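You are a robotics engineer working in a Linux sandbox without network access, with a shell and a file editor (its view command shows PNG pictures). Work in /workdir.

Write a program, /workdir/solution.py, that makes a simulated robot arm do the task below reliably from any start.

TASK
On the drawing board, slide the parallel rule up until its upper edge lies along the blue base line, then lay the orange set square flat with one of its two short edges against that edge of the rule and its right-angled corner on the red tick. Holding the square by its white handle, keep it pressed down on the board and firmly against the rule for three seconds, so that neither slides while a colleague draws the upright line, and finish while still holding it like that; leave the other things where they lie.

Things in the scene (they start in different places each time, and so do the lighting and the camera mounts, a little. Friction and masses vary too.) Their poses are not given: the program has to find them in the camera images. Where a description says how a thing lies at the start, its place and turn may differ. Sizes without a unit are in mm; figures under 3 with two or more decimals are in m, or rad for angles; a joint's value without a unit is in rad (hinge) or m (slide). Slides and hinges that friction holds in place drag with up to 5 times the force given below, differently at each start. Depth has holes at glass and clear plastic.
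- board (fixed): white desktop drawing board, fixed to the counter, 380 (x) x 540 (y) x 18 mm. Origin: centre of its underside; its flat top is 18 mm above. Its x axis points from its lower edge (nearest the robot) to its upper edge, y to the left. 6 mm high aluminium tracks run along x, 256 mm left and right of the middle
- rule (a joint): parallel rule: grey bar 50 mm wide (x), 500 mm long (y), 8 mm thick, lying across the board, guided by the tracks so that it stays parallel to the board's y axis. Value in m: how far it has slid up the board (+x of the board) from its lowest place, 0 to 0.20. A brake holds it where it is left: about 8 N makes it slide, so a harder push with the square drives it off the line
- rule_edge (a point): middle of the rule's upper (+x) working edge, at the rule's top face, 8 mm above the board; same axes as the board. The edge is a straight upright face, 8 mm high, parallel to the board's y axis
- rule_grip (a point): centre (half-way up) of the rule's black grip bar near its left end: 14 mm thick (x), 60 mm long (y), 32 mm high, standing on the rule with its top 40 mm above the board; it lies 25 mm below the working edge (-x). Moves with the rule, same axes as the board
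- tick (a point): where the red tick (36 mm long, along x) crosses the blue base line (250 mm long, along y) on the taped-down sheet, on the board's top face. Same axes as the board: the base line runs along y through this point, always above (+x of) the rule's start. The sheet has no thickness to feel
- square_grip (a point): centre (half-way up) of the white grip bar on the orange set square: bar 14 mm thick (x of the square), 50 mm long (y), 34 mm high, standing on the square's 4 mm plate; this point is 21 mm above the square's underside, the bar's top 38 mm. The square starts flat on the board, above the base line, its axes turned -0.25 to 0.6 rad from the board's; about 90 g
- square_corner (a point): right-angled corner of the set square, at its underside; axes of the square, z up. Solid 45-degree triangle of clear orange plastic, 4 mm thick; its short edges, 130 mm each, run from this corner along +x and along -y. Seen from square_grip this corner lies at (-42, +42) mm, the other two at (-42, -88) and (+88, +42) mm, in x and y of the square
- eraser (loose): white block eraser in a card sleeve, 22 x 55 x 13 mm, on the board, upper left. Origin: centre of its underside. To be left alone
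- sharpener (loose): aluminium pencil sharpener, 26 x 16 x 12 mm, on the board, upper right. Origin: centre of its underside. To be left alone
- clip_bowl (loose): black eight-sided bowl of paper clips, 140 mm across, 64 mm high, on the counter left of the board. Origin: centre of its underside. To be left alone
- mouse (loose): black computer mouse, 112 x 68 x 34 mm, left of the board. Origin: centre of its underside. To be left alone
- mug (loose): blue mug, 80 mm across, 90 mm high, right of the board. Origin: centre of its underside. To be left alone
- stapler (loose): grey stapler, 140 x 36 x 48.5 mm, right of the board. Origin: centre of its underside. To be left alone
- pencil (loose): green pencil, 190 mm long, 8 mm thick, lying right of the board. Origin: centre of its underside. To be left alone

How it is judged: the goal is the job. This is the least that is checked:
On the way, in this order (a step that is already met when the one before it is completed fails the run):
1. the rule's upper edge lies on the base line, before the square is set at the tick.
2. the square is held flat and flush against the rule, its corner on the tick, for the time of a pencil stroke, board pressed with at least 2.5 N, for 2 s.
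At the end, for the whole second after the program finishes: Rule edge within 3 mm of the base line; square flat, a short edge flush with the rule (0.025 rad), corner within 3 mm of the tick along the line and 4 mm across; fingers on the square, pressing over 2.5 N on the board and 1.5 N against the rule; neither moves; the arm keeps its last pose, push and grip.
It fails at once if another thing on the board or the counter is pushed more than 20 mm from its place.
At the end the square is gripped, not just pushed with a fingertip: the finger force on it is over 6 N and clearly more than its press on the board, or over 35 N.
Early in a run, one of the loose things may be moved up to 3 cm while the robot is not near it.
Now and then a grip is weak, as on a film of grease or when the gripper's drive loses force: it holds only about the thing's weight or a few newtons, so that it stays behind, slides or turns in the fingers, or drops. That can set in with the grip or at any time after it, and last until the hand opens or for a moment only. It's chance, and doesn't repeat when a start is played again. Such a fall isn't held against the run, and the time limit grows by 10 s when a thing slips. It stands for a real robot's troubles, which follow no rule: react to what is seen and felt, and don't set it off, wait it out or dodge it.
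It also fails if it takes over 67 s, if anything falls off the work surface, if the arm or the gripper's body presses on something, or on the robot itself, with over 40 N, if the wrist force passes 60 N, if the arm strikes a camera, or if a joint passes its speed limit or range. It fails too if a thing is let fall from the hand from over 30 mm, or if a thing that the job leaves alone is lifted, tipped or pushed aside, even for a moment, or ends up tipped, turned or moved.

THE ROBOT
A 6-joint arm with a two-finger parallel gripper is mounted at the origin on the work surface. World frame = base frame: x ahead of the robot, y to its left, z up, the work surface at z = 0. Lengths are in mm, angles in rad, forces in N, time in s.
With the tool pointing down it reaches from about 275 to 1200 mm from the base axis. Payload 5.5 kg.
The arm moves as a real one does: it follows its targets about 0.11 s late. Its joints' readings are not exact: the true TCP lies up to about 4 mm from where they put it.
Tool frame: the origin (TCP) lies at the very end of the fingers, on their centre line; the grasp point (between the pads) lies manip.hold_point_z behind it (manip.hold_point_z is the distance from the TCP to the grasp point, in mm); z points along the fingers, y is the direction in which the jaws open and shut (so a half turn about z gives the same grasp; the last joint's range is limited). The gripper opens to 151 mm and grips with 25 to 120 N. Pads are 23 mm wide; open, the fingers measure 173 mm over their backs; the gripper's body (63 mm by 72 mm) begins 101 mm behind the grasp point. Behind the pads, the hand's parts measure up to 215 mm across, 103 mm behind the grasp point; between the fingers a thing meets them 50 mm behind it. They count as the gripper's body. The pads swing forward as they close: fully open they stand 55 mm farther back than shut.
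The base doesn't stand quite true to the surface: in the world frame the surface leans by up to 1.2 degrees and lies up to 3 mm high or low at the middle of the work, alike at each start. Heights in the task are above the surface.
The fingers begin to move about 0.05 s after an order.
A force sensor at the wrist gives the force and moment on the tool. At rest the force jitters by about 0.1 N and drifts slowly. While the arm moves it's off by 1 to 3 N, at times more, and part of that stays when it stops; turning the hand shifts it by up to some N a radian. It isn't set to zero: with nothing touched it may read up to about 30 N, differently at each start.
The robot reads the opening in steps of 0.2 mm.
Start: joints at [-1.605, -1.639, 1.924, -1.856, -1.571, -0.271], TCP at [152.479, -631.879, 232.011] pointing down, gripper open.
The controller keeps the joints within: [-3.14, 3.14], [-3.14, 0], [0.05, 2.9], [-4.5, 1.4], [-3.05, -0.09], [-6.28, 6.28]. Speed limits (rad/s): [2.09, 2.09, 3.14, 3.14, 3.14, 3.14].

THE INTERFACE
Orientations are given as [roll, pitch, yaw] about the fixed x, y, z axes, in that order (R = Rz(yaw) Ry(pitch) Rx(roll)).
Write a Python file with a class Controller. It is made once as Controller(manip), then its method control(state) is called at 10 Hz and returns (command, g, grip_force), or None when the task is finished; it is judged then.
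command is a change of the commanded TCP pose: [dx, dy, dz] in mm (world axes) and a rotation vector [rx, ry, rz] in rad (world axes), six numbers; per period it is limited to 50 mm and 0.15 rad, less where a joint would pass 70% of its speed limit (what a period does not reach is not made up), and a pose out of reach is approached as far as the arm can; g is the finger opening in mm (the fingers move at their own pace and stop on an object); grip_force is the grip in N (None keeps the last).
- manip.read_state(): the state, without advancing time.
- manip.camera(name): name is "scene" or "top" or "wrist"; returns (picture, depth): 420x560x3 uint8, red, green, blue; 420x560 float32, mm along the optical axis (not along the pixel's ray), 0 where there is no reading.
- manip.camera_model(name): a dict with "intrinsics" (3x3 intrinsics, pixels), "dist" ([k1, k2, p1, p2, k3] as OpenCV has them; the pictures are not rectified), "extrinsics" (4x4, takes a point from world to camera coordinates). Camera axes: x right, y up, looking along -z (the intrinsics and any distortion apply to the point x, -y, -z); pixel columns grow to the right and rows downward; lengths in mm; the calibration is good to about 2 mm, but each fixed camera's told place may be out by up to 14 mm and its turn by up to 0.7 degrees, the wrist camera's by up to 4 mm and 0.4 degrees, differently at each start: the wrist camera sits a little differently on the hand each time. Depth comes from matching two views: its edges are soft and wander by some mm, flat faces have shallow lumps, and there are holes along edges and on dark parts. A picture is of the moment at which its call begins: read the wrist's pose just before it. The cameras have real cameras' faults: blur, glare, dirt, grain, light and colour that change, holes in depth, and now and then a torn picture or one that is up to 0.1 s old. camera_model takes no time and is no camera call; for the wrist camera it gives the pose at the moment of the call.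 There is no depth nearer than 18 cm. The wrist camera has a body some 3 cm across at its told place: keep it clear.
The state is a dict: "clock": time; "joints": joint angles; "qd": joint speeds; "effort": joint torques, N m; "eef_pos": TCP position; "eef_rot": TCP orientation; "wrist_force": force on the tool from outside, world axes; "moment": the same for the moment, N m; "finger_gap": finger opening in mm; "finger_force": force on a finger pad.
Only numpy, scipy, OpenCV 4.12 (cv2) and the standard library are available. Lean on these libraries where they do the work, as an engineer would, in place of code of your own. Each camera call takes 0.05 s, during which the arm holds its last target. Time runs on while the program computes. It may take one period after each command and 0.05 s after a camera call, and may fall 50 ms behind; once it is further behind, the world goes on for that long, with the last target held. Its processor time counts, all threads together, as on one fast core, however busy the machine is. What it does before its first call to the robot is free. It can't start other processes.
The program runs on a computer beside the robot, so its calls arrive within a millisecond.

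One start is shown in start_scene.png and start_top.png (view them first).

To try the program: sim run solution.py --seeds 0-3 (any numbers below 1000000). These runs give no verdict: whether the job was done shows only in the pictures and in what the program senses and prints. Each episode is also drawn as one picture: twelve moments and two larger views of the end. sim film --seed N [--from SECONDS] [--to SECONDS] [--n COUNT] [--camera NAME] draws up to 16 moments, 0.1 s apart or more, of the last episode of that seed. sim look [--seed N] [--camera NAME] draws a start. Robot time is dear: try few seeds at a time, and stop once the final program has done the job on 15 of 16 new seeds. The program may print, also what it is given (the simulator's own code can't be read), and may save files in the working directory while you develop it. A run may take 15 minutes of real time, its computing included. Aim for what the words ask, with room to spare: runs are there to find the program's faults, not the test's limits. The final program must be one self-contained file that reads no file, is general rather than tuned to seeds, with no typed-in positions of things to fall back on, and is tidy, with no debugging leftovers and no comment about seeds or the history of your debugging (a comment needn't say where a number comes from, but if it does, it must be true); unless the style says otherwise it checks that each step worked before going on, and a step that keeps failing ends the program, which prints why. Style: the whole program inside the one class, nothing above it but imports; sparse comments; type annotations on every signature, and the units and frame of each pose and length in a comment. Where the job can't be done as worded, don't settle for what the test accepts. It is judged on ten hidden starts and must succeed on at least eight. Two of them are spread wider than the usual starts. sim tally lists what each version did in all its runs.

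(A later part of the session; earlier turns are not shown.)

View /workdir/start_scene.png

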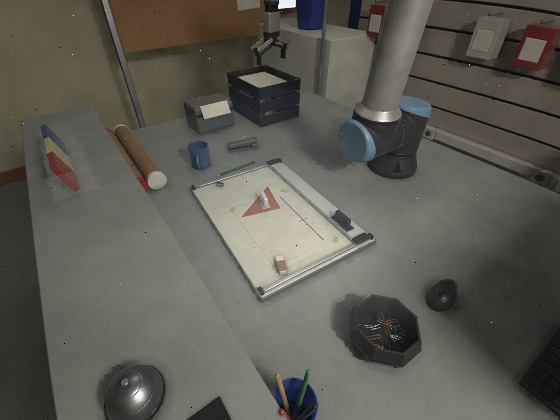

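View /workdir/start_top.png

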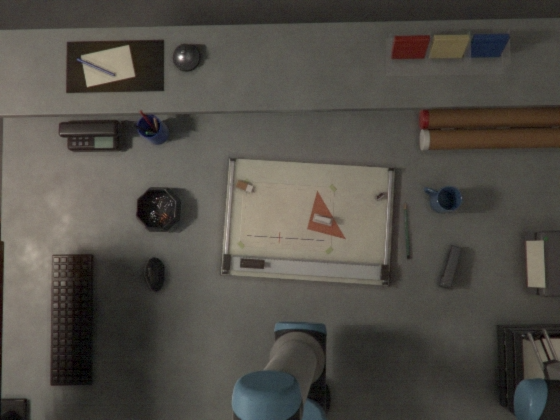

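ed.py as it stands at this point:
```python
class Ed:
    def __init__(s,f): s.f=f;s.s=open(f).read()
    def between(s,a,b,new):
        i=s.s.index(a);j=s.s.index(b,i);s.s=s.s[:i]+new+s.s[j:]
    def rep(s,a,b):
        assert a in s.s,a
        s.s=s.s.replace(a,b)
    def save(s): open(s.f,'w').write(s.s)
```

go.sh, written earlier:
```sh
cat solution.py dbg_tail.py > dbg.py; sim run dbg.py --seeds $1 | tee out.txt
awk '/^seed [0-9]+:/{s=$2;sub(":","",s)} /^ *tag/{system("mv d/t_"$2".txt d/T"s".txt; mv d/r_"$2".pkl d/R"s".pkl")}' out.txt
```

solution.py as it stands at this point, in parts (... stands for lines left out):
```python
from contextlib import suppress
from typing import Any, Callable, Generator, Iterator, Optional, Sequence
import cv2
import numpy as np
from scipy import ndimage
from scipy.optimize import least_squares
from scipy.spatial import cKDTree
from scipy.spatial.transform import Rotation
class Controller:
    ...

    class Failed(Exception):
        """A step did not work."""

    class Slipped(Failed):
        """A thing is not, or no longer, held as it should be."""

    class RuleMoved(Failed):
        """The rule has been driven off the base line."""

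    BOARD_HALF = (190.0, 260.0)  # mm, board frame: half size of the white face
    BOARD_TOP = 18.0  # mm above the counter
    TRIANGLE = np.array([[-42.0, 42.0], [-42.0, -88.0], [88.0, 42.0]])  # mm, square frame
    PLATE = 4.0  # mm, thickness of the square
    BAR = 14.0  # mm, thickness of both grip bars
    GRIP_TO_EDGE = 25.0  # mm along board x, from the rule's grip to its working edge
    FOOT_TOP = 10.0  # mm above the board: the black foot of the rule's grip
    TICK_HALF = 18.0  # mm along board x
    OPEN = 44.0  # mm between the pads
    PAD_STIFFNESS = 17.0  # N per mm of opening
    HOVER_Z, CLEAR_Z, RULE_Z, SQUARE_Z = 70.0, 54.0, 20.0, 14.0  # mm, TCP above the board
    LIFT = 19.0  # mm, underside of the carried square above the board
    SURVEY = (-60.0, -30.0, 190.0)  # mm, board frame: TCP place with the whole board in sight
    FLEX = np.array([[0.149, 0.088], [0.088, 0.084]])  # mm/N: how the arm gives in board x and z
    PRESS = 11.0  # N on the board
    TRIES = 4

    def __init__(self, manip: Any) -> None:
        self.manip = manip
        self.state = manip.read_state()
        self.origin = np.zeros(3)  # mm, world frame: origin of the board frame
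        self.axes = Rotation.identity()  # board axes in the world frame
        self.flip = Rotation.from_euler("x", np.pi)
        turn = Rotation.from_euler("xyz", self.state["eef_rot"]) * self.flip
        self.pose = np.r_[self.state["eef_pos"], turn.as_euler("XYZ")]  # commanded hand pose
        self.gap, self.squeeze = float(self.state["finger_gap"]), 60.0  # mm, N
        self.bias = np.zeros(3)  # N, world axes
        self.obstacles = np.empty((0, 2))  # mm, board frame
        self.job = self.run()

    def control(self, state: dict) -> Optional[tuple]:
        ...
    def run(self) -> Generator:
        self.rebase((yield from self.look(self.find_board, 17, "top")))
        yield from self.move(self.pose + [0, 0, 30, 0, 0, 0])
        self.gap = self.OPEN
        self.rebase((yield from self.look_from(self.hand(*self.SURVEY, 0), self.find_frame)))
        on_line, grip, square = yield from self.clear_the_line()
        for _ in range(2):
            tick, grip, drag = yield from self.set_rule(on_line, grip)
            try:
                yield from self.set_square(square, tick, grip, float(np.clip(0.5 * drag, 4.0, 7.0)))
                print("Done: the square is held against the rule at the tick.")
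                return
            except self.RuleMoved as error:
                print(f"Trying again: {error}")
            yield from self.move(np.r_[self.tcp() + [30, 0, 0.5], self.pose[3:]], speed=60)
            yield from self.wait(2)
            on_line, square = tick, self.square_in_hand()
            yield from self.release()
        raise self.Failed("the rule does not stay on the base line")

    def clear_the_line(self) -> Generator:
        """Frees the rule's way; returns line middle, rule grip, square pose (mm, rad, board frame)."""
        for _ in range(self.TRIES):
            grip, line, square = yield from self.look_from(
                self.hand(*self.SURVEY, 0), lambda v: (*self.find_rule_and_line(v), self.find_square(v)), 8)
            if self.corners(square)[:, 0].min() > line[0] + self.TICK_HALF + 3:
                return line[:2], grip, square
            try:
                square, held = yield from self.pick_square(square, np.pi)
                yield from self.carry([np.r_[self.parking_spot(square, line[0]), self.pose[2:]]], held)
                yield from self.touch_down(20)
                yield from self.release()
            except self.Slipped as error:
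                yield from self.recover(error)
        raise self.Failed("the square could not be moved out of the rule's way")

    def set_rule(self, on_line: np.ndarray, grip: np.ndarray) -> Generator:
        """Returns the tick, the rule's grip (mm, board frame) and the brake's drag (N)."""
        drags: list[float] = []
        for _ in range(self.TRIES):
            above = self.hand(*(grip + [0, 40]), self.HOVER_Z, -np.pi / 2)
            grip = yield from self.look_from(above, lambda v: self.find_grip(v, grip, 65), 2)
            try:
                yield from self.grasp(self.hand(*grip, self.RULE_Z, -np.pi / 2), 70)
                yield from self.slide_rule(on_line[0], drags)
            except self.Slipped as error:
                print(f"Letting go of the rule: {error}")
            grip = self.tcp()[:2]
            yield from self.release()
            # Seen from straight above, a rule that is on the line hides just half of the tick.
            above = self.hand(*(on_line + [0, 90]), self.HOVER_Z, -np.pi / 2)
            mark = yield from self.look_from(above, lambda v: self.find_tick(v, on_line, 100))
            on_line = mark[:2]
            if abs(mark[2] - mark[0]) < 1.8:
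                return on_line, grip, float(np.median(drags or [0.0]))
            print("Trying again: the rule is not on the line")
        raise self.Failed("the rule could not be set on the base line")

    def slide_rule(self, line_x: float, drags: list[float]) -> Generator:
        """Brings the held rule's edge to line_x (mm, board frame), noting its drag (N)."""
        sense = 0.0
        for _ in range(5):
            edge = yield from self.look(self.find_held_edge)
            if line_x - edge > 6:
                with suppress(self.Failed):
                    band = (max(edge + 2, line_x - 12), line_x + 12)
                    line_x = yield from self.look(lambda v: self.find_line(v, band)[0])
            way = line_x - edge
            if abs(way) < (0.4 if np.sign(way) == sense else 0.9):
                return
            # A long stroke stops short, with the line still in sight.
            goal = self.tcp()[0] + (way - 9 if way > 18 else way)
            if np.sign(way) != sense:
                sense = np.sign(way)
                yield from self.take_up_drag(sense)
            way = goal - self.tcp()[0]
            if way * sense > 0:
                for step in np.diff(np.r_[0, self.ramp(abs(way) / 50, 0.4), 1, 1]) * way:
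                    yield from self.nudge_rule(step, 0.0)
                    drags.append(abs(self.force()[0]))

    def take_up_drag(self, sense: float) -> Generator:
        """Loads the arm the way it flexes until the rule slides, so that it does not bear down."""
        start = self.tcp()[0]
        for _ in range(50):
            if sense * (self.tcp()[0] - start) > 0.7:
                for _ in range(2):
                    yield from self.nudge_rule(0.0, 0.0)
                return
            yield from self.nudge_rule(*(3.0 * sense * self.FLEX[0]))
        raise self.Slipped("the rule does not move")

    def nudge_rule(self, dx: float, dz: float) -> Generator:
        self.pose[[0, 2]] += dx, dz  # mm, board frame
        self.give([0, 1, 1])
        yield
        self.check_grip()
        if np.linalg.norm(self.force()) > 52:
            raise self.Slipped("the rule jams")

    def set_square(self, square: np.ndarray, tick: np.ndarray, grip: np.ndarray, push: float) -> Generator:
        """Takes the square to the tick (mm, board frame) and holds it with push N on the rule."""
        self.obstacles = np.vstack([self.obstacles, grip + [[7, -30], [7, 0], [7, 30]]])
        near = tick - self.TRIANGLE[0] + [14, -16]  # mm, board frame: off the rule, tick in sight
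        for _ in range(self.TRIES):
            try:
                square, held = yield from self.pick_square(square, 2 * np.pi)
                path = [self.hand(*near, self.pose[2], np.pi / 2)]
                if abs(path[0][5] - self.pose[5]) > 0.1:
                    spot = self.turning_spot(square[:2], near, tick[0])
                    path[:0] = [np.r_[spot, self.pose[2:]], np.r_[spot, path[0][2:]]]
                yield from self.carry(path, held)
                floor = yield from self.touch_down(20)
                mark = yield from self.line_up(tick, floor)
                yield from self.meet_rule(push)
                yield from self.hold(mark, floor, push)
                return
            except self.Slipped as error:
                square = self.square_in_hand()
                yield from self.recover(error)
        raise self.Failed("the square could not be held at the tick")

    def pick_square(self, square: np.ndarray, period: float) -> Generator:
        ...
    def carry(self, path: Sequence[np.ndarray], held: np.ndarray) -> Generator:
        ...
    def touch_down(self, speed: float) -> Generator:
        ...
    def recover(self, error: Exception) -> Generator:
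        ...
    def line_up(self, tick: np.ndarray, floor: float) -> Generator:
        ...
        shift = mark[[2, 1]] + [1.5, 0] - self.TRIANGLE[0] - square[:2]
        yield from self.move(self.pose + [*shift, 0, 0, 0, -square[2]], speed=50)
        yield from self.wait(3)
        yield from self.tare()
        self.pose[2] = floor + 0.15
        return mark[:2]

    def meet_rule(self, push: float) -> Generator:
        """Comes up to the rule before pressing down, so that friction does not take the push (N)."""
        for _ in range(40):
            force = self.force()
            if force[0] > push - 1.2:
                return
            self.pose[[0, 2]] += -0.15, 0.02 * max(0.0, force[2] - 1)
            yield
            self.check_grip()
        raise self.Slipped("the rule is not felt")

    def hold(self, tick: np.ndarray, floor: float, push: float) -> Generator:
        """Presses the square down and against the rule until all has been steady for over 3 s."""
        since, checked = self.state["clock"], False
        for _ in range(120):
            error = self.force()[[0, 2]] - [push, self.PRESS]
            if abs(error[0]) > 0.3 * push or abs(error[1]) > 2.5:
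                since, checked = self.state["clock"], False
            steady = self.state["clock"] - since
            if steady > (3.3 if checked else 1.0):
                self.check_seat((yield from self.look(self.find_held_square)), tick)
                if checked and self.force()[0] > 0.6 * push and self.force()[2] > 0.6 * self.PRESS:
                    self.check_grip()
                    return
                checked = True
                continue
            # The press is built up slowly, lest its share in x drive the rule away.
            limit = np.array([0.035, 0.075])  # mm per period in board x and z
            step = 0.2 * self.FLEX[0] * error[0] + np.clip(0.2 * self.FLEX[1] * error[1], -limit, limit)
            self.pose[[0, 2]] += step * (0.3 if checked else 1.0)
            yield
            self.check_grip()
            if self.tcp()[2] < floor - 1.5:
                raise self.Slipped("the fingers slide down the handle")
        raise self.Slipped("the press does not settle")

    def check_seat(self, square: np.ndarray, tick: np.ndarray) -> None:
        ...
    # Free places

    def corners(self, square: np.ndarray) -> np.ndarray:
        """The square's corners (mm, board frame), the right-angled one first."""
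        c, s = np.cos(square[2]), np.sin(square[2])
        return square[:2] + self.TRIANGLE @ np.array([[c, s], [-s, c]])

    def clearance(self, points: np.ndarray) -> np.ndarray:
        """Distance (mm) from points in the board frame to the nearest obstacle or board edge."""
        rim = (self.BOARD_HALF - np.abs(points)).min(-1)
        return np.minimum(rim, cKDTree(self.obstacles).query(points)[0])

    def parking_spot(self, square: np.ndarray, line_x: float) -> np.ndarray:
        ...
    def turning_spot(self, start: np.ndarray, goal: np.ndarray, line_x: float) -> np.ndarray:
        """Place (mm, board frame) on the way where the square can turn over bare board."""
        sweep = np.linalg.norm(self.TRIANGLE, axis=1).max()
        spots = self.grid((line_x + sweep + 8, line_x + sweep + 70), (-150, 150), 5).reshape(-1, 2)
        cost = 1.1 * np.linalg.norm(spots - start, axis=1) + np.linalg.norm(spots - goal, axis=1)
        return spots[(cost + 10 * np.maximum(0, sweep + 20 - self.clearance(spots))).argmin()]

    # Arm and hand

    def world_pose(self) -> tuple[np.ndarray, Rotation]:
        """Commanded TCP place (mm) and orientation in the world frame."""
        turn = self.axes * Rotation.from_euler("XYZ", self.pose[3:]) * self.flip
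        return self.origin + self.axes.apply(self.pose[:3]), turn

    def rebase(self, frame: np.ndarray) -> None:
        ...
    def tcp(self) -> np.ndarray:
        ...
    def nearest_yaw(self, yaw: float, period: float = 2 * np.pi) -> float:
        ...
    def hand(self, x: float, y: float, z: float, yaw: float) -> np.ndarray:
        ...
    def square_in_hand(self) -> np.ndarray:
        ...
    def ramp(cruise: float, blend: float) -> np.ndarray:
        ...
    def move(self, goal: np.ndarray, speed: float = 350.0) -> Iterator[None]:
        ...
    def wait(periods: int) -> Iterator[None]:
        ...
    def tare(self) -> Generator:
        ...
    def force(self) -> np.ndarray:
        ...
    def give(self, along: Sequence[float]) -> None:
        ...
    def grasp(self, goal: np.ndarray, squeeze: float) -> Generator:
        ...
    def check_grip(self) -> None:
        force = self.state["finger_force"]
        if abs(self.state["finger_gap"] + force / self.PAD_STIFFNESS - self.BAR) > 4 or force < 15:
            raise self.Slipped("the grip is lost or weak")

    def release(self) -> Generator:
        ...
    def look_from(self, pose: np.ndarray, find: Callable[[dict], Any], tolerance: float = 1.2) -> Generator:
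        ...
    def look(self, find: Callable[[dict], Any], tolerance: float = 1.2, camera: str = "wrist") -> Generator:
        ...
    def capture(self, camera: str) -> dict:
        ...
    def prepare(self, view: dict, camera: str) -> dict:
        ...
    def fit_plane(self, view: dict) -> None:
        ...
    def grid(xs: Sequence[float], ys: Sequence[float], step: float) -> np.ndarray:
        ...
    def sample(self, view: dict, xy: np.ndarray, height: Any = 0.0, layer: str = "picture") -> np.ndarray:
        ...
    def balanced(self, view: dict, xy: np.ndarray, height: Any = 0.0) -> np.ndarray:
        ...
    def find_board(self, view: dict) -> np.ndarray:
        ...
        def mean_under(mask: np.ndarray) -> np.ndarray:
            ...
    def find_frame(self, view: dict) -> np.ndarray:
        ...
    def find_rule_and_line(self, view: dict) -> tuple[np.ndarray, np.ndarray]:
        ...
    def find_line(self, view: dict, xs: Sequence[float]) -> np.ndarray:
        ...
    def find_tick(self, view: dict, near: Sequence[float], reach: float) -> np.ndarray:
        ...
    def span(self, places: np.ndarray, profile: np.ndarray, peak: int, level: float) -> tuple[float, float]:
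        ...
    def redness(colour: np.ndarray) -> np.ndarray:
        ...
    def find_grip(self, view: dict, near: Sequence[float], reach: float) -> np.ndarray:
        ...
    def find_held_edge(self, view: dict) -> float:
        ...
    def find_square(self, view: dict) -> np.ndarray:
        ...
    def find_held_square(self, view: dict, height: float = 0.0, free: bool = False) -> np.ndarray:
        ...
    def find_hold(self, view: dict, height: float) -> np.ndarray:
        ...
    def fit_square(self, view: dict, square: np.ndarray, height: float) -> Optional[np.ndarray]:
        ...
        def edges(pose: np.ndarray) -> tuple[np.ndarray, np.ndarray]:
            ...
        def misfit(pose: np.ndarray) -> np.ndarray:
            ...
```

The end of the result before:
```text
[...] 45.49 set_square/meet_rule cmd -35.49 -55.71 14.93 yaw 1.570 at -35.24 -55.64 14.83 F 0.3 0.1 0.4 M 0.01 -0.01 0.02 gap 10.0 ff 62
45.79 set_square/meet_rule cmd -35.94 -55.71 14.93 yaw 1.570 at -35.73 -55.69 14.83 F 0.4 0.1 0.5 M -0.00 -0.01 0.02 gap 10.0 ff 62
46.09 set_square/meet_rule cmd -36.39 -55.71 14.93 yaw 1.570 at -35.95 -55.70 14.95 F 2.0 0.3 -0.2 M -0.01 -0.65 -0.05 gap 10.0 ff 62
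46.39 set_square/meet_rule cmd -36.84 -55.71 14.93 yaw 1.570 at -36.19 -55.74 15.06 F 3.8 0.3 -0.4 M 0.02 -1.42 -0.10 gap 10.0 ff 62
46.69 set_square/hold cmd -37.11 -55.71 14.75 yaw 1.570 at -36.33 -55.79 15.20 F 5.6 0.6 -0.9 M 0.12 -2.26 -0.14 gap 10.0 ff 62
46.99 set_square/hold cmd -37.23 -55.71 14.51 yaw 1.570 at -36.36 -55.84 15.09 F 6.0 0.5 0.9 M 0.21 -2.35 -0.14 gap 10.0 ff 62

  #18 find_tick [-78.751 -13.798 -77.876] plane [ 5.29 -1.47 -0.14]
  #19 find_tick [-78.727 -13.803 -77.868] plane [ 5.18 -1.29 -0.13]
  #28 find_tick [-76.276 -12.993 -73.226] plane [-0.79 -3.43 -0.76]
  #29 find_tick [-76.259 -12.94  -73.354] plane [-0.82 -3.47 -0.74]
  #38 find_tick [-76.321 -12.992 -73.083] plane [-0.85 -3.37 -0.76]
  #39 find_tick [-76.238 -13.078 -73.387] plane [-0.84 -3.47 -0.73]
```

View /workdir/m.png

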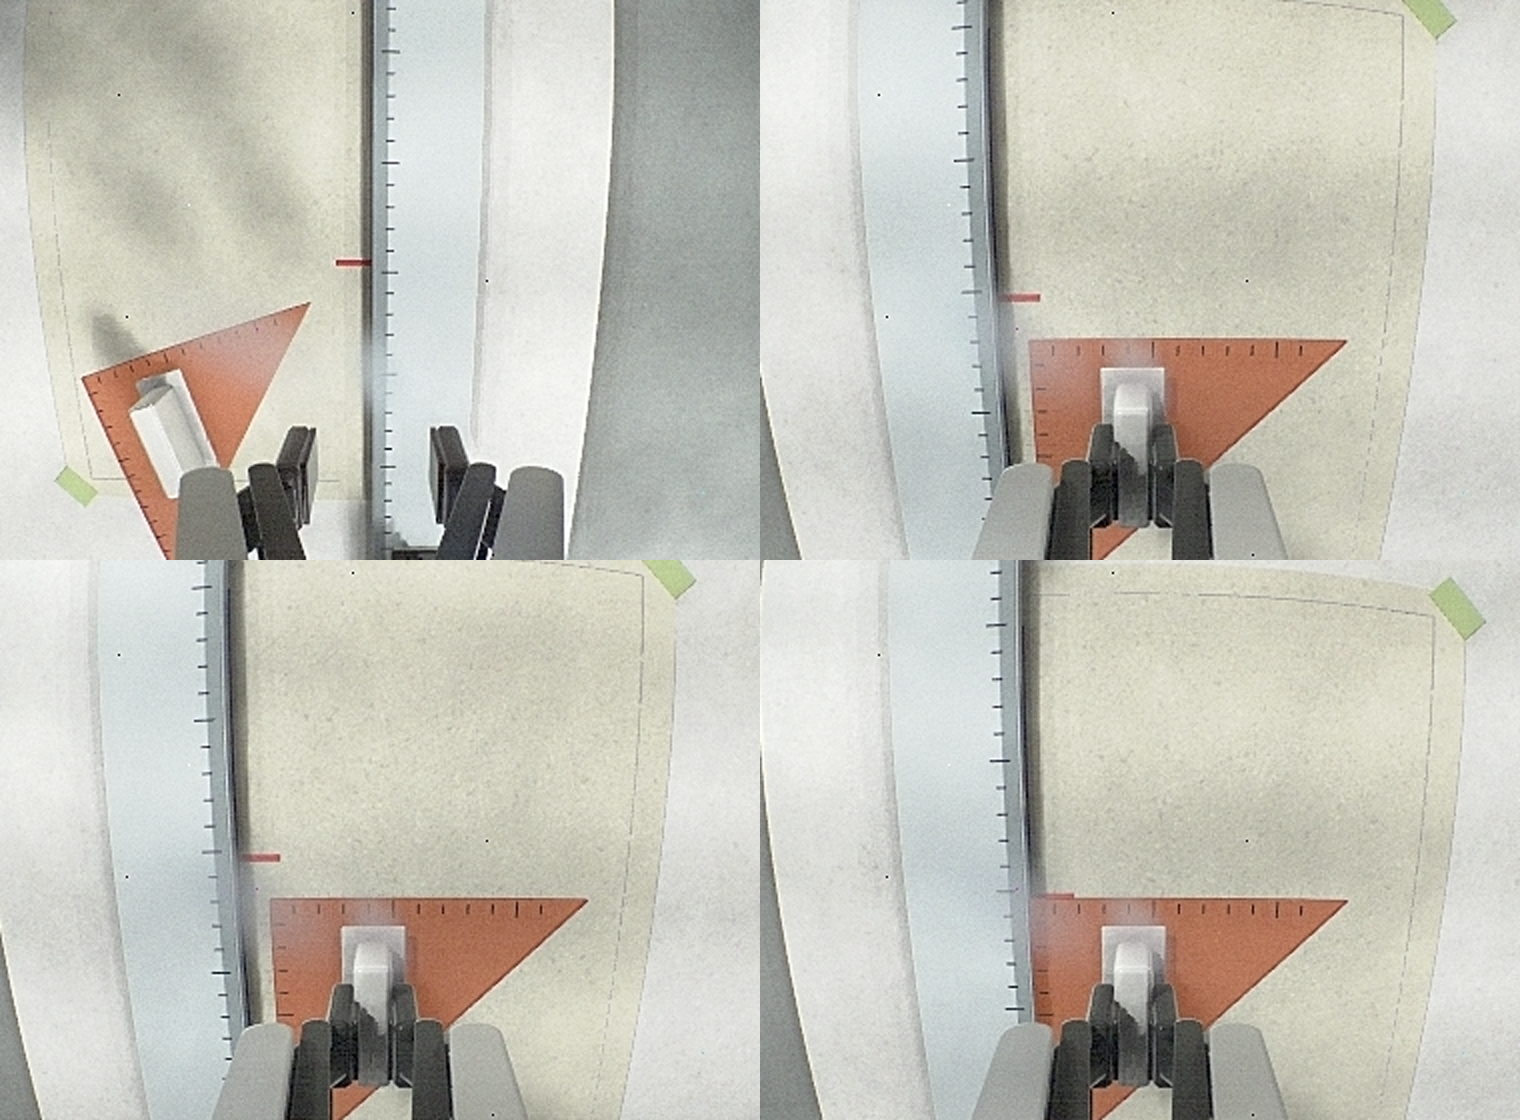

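```bash
cd /workdir; python3 - <<'E'
from ed import Ed
e=Ed('solution.py')
e.rep('''    LIFT = 19.0  # mm, underside of the carried square above the board
''','''    SKIM, LIFT = 3.0, 19.0  # mm, carried square above the board: on a free way, over loose things
''')
e.rep('''        self.job = self.run()''','''        self.line_x = 0.0  # mm, board frame: the base line as last seen
        self.drags: list[float] = []  # N, felt while the rule slides
        self.job = self.run()''')
e.between('        on_line, grip, square = yield from self.clear','    def take_up_drag','''        grip, line, square = yield from self.look_from(
            self.hand(*self.SURVEY, 0), lambda v: (*self.find_rule_and_line(v), self.find_square(v)), 8)
        self.line_x = line[0]
        if self.corners(square)[:, 0].min() < self.line_x + self.TICK_HALF + 3:
            square = yield from self.park_square(square)
        for _ in range(2):
            tick, grip = yield from self.set_rule(grip, line[1])
            try:
                yield from self.set_square(square, tick)
                print("Done: the square is held against the rule at the tick.")
                return
            except self.RuleMoved as error:
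                yield from self.back_off()
                square = yield from self.recover(error)
        raise self.Failed("the rule does not stay on the base line")

    def park_square(self, square: np.ndarray) -> Generator:
        """Moves the square out of the rule's way; returns its new pose (mm, rad, board frame)."""
        for _ in range(self.TRIES):
            try:
                square = yield from self.grip_square(square, np.pi)
                spot = self.parking_spot(square)
                yield from self.carry(square, [np.r_[spot, square[2]]])
                yield from self.release()
                return np.r_[spot, square[2]]
            except self.Slipped as error:
                square = np.r_[(yield from self.recover(error))[:2], square[2]]
        raise self.Failed("the square could not be moved out of the rule's way")

    def set_rule(self, grip: np.ndarray, line_y: float) -> Generator:
        """From the rule's grip and the line's middle, to the tick and the moved grip (mm, board frame)."""
        for _ in range(self.TRIES):
            above = self.hand(grip[0], grip[1] + 40, self.HOVER_Z, -np.pi / 2)
            grip = yield from self.look_from(above, lambda v: self.find_grip(v, grip, 65), 2)
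            edge = None
            try:
                yield from self.grasp(self.hand(*grip, self.RULE_Z, -np.pi / 2), 70)
                edge = yield from self.slide_rule()
            except self.Slipped as error:
                print(f"Trying again: {error}")
            grip = self.tcp()[:2]
            yield from self.release()
            if edge is None:
                continue
            # Seen from straight above, the rule should hide half of the tick; its shadow may add a little.
            above = self.hand(self.line_x, line_y + 100, self.HOVER_Z, -np.pi / 2)
            mark = yield from self.look_from(above, lambda v: self.find_tick(v, (self.line_x, line_y), 110))
            self.line_x = mark[0]
            misses = np.abs([edge - mark[0], mark[2] - mark[0]])
            if misses.min() < 1.5 and misses.max() < 4:
                return mark[:2], grip
            print("Trying again: the rule is not on the line")
        raise self.Failed("the rule could not be set on the base line")

    def slide_rule(self) -> Generator:
        """Brings the held rule to the line; returns its edge's x (mm, board frame)."""
        sense = 0.0
        for _ in range(6):
            edge = yield from self.look(self.find_held_edge)
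            if self.line_x - edge > 6:
                with suppress(self.Failed):  # the line may lie out of sight
                    band = (max(edge + 2, self.line_x - 12), self.line_x + 12)
                    self.line_x = yield from self.look(lambda v: self.find_line(v, band)[0])
            way = self.line_x - edge
            if abs(way) < (0.4 if np.sign(way) == sense else 0.9):
                return edge
            # A long stroke stops short, with the line still in sight.
            goal = self.tcp()[0] + (way - 9 if way > 18 else way)
            if np.sign(way) != sense:
                sense = np.sign(way)
                yield from self.take_up_drag(sense)
            way = goal - self.tcp()[0]
            if way * sense > 0:
                for step in np.diff(np.r_[0, self.ramp(abs(way) / 70, 0.4), 1, 1]) * way:
                    yield from self.nudge_rule(step, 0.0)
                    self.drags.append(abs(self.force()[0]))
        raise self.Slipped("the rule does not follow the hand")

''')
e.between('    def set_square(','    def meet_rule','''    def set_square(self, square: np.ndarray, tick: np.ndarray) -> Generator:
        """Takes the square from its pose to the tick (mm, rad, board frame) and holds it there."""
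        push = float(np.clip(0.5 * np.median(self.drags or [0.0]), 4.0, 7.0))  # N, well within the brake
        for attempt in range(self.TRIES):
            near = tick - self.TRIANGLE[0] + [14 + 6 * attempt, -16]  # mm, board frame: tick in sight
            try:
                square = yield from self.grip_square(square, 2 * np.pi)
                goal = np.r_[near, square[2] + self.nearest_yaw(np.pi / 2) - self.pose[5]]
                floor = yield from self.carry(square, self.way_to(square, goal))
            except self.Slipped as error:
                square = yield from self.recover(error)
                continue
            try:
                mark = yield from self.line_up(tick, floor)
                yield from self.meet_rule(push)
                yield from self.hold(mark, floor, push)
                return
            except self.Failed as error:
                yield from self.back_off()
                square = yield from self.recover(error)
        raise self.Failed("the square could not be held at the tick")

    def grip_square(self, square: np.ndarray, period: float) -> Generator:
        """Grips the square and returns its pose (mm, rad, board frame). Period pi: either way round."""
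        yaw = self.nearest_yaw(square[2] + np.pi / 2, period)
        back = 55 * np.array([np.cos(yaw), np.sin(yaw)])  # mm, board frame: fingers out of the way
        above = self.hand(*(square[:2] - back), self.HOVER_Z + 15, yaw)
        square = yield from self.look_from(above, self.find_square)
        yaw = self.nearest_yaw(square[2] + np.pi / 2, period)
        yield from self.grasp(self.hand(*square[:2], self.SQUARE_Z, yaw), 60)
        return square

    def carry(self, square: np.ndarray, path: list[np.ndarray]) -> Generator:
        """Takes the square through poses and sets it down; returns the TCP's z (mm, rad, board frame)."""
        lift = self.SKIM if self.clearance(self.swept([square, *path])).min() > 30 else self.LIFT
        held = yield from self.look(lambda v: self.find_hold(v, 0.0), 2)
        start = self.pose.copy()
        for dx, dy, turn in np.array([square, *path]) - square:
            for _ in self.move(start + [dx, dy, lift, 0, 0, turn], speed=180):
                yield
                self.check_grip()
        yield from self.wait(2)
        if np.abs((yield from self.look(lambda v: self.find_hold(v, lift), 2)) - held).max() > 3:
            raise self.Slipped("the square has slid in the fingers")
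        if not (yield from self.touch_down(20, self.SQUARE_Z - 2.5)):
            raise self.Slipped("the fingers slide down the handle")
        return self.pose[2]

    def touch_down(self, speed: float, lowest: float) -> Generator:
        """Lowers the TCP at up to speed mm/s to lowest (mm, board frame); True if it feels the board."""
        yield from self.tare()
        while self.force()[2] < 3.5:
            if self.pose[2] < lowest:
                return False
            self.pose[2] -= np.clip((self.pose[2] - self.SQUARE_Z - 1) / 3, 0.25, speed / 10)
            yield
        self.pose[2] = self.tcp()[2]
        return True

    def back_off(self) -> Generator:
        yield from self.move(np.r_[self.tcp() + [25, 0, 0.5], self.pose[3:]], speed=80)  # mm, board frame

    def recover(self, error: Exception) -> Generator:
        """Sets the square down if still held and lets go; returns its likely pose (mm, rad, board frame)."""
        print(f"Trying again: {error}")
        yield from self.wait(2)
        if 5 < self.state["finger_gap"] < self.BAR + 6 and self.pose[2] > self.SQUARE_Z + 2:
            yield from self.touch_down(8, self.SQUARE_Z + 1)
        yield from self.release()
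        return self.square_in_hand()

    def line_up(self, tick: np.ndarray, floor: float) -> Generator:
        """Puts the corner just short of the tick; returns the tick as now seen (all mm, board frame)."""
        self.pose[2] = floor + 1.2
        yield from self.wait(2)
        self.check_grip()
        square, mark = yield from self.look(
            lambda v: (self.find_held_square(v, 1.2), self.find_tick(v, tick, 22)[:2]))
        shift = mark + [1.8, 0] - self.TRIANGLE[0] - square[:2]
        yield from self.move(self.pose + [*shift, 0, 0, 0, -square[2]], speed=70)
        yield from self.wait(2)
        if self.force()[0] < 2:  # not yet touching the rule
            yield from self.tare()
        self.pose[2] = floor + 0.15
        return mark

''')
e.rep('class RuleMoved(Failed)','class RuleMoved(Exception)')
e.rep('for _ in range(40):\n            force','for _ in range(55):\n            force')
e.rep('or force < 15:','or force < 0.6 * self.squeeze:')
e.between('    def clearance(','    # Arm and hand','''    def swept(self, path: Sequence[np.ndarray]) -> np.ndarray:
        """Points that the square's outline passes on its way through poses (mm, rad, board frame)."""
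        corners = np.array([self.corners(pose) for pose in np.linspace(path[:-1], path[1:], 20).reshape(-1, 3)])
        return np.linspace(corners, np.roll(corners, 1, axis=1), 12).reshape(-1, 2)

    def clearance(self, points: np.ndarray) -> np.ndarray:
        """Distance from points to the nearest thing that stands on the board (mm, board frame)."""
        return cKDTree(self.obstacles).query(points)[0]

    def parking_spot(self, square: np.ndarray) -> np.ndarray:
        """Nearest free place (mm, board frame) for the grip with the square well above the line."""
        outline = np.unique(self.swept([square, square]), axis=0)
        least = self.line_x + self.TICK_HALF + 12 - outline[:, 0].min()
        shifts = self.grid((least, least + 25), (-120, 121), 10).reshape(-1, 2)
        room = self.clearance(outline + shifts[:, None]).min(1)
        cost = np.linalg.norm(shifts, axis=1) + 10 * np.maximum(0, 45 - room)
        return square[:2] + shifts[cost.argmin()]

    def way_to(self, start: np.ndarray, goal: np.ndarray) -> list[np.ndarray]:
        """Square poses (mm, rad, board frame) leading to the goal without swinging over the rule."""
        reach = np.linalg.norm(self.TRIANGLE, axis=1).max()
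        spots = self.grid((self.line_x + reach + 12, self.line_x + reach + 60), (-150, 151), 5).reshape(-1, 2)
        cost = 1.1 * np.linalg.norm(spots - start[:2], axis=1) + np.linalg.norm(spots - goal[:2], axis=1)
        spot = spots[(cost + 10 * np.maximum(0, reach + 35 - self.clearance(spots))).argmin()]
        before, after = np.r_[spot, start[2]], np.r_[spot, goal[2]]
        for path in ([goal], [after, goal]):
            points = self.swept([start, *path])
            if points[:, 0].min() > self.line_x + 10 and self.clearance(points).min() > 30:
                return path
        return [before, after, goal]

''')
e.rep('''        """Presses the square down and against the rule until all has been steady for over 3 s."""''','''        """Presses down and, with push N, on the rule until all has been steady for over 3 s.

        The tick and floor, the TCP's z with the square just touching, are in mm in the board frame.
        """''')
e.save()
e=Ed('dbg_tail.py')
e.between('    def set_rule','    def where','''    def set_rule(s,g,y):
        print('t=%.1f line %.1f %.1f'%(s.state['clock'],s.line_x,y),'grip',g,'origin',s.origin,s.axes.as_rotvec()*[1000,1000,1])
        r=yield from super().set_rule(g,y)
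        m=s.log[-1]['calls'][-1][2];print('rule t=%.1f'%s.state['clock'],*r,'drag %.1f err %.2f %.2f'%(np.median(s.drags),s.log[-3]['calls'][0][2].ravel()[0]-m[0],m[2]-m[0]));return r
    def carry(s,q,p):
        print('carry t=%.1f'%s.state['clock'],q,*p,'room %.0f'%s.clearance(s.swept([q,*p])).min())
        s.log[-1]['obst']=s.obstacles
        return (yield from super().carry(q,p))
    def check_grip(s):
        try: super().check_grip()
        except Exception: print('  grip t=%.1f gap %.1f ff %.0f'%(s.state['clock'],s.state['finger_gap'],s.state['finger_force']));raise
''')
e.save()
E
bash go.sh 0,6-9
```

```text
seed 0: ran (51.89 s, 0.89 s of it while the program computed)
  peaks (forces smoothed over 0.04 s; joint_speed as a share of its limit): {'wrist_N': 20.26, 'joint_speed': 0.48}
  printed:
    carry t=8.0 [-5.33 89.95 -1.95] [47.71 89.95 -1.95] room 49
    t=11.5 line -48.3 22.4 grip [-139.18  160.  ] origin [ 548.   -128.     19.55] [-11.71  -7.04  -0.12]
    rule t=21.6 [-46.68  64.06] [-70.04 165.32] drag 12.7 err 0.77 0.79
    carry t=26.0 [47.46 89.15 -1.95] [87.82 35.   -1.95] [87.82 35.    0.  ] [9.32 6.06 0.  ] room 15
      grip t=27.4 gap 13.6 ff 8
    Trying again: the grip is lost or weak
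    carry t=34.2 [88.26 33.94 -1.95] [87.82 35.   -1.95] [87.82 35.    0.  ] [15.32  6.06  0.  ] room 21
    seat t=47.6 [-0.24 -0.77] yaw 0.0020 F [ 6.56  3.23 10.68] cop [-13.92 -23.81]
    seat t=49.9 [-0.25 -0.8 ] yaw 0.0024 F [ 6.58  3.46 11.2 ] cop [-18.49 -28.69]
    Done: the square is held against the rule at the tick.
    tag 250998 49.92 run cmd -5.93 18.30 13.03 tilt 0.0 0.0 yaw 1.569 at -4.21 17.98 14.26 F 6.6 3.5 11.2 M 1.03 -2.36 0.09 gap 10.3 ff 64
seed 6: ran (36.75 s, 0.95 s of it while the program computed)
  peaks (forces smoothed over 0.04 s; joint_speed as a share of its limit): {'wrist_N': 20.07, 'joint_speed': 0.54}
  printed:
    t=4.2 line -78.0 -36.5 grip [-121.89  171.06] origin [596.   -48.    20.99] [-17.22  -4.16  -0.03]
    rule t=14.4 [-78.88 -13.8 ] [-100.63  174.48] drag 12.4 err 1.75 0.97
    carry t=18.0 [24.39 69.4  -2.85] [55.63 35.   -2.85] [55.63 35.    0.  ] [-22.88 -71.8    0.  ] room 15
    seat t=32.5 [-0.75 -0.29] yaw -0.0056 F [ 6.12  3.6  11.06] cop [  9.52 -14.65]
    seat t=34.7 [-0.76 -0.33] yaw -0.0051 F [ 6.23  3.84 11.28] cop [ 10.84 -20.94]
    Done: the square is held against the rule at the tick.
    tag 292180 34.74 run cmd -38.04 -55.28 13.09 tilt 0.0 0.0 yaw 1.570 at -36.34 -55.60 14.29 F 6.2 3.8 11.3 M 1.26 -2.55 -0.18 gap 10.0 ff 64
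seed 7: ran (43.45 s, 0.95 s of it while the program computed)
  peaks (forces smoothed over 0.04 s; joint_speed as a share of its limit): {'wrist_N': 18.32, 'joint_speed': 0.52}
  printed:
    carry t=8.4 [ 49.59 -55.61  -0.9 ] [ 60.28 -55.61  -0.9 ] room 63
    t=11.8 line -64.8 -22.5 grip [-130.74  163.33] origin [604.    56.    14.08] [-20.61  -3.24  -0.06]
    rule t=22.4 [-61.91  -1.16] [-86.22 162.51] drag 9.5 err 1.32 -0.03
    carry t=27.6 [ 59.73 -54.94  -0.9 ] [ 57.59 -55.    -0.9 ] [ 57.59 -55.     0.  ] [ -5.91 -59.16   0.  ] room 24
    seat t=39.1 [ 0.09 -0.28] yaw -0.0004 F [ 4.68  2.45 11.08] cop [-9.2  -5.73]
    seat t=41.4 [ 0.06 -0.32] yaw 0.0001 F [ 4.67  2.19 11.11] cop [-5.5   3.51]
    Done: the square is held against the rule at the tick.
    tag 245558 41.44 run cmd -23.33 -44.29 12.72 tilt 0.0 0.0 yaw 1.565 at -21.68 -44.38 13.91 F 4.7 2.2 11.1 M 0.89 -1.76 0.01 gap 10.8 ff 64
seed 8: ran (44.52 s, 0.92 s of it while the program computed)
  peaks (forces smoothed over 0.04 s; joint_speed as a share of its limit): {'wrist_N': 20.72, 'joint_speed': 0.59}
  printed:
    carry t=8.4 [-46.47  45.96  -2.19] [13.15 45.96 -2.19] room 43
    t=12.3 line -64.3 -43.5 grip [-152.38  180.72] origin [588.    40.    14.99] [-23.55  -5.57   0.07]
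    rule t=22.6 [-62.47   7.74] [-87.4  178.23] drag 12.7 err 0.58 -0.17
    carry t=26.8 [13.35 45.97 -2.19] [72.04 10.   -2.19] [72.04 10.   -0.  ] [ -6.47 -50.26  -0.  ] room 16
    seat t=40.2 [-0.57 -0.29] yaw 0.0000 F [ 6.2   3.07 10.92] cop [ 1.06 10.24]
    seat t=42.5 [-0.59 -0.27] yaw 0.0000 F [ 6.29  3.21 11.01] cop [4.81 6.49]
    Done: the square is held against the rule at the tick.
    tag 298278 42.52 run cmd -23.25 -35.40 12.65 tilt 0.0 0.0 yaw 1.572 at -21.43 -35.60 13.88 F 6.3 3.2 11.0 M 1.32 -2.51 0.03 gap 10.8 ff 63
seed 9: ran (37.01 s, 0.81 s of it while the program computed)
  peaks (forces smoothed over 0.04 s; joint_speed as a share of its limit): {'wrist_N': 26.3, 'joint_speed': 0.53}
  printed:
    t=4.4 line -80.4 -1.2 grip [-169.79  162.59] origin [660.    16.    17.74] [-20.76  -9.98   0.07]
    rule t=15.1 [-83.82  20.24] [-105.75  160.58] drag 12.5 err 0.82 0.23
    carry t=20.9 [ 5.87 28.84 -0.01] [55.69  5.   -0.01] [55.69  5.    0.  ] [-27.82 -37.76   0.  ] room 11
    seat t=32.9 [-0.34 -0.14] yaw -0.0007 F [ 6.19  4.04 10.81] cop [-10.44  -7.06]
    seat t=35.1 [-0.34 -0.19] yaw -0.0001 F [ 6.17  3.96 11.02] cop [-5.18 -3.66]
    Done: the square is held against the rule at the tick.
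    tag 290687 35.11 run cmd -41.89 -19.32 13.15 tilt 0.0 0.0 yaw 1.570 at -40.19 -19.51 14.39 F 6.2 4.0 11.0 M 1.51 -2.35 0.02 gap 10.3 ff 64
seed 0 drawn, picture: /workdir/pics/film_27_0.png
seed 6 drawn, picture: /workdir/pics/film_27_6.png
seed 7 drawn, picture: /workdir/pics/film_27_7.png
seed 8 drawn, picture: /workdir/pics/film_27_8.png
seed 9 drawn, picture: /workdir/pics/film_27_9.png
5 run
```

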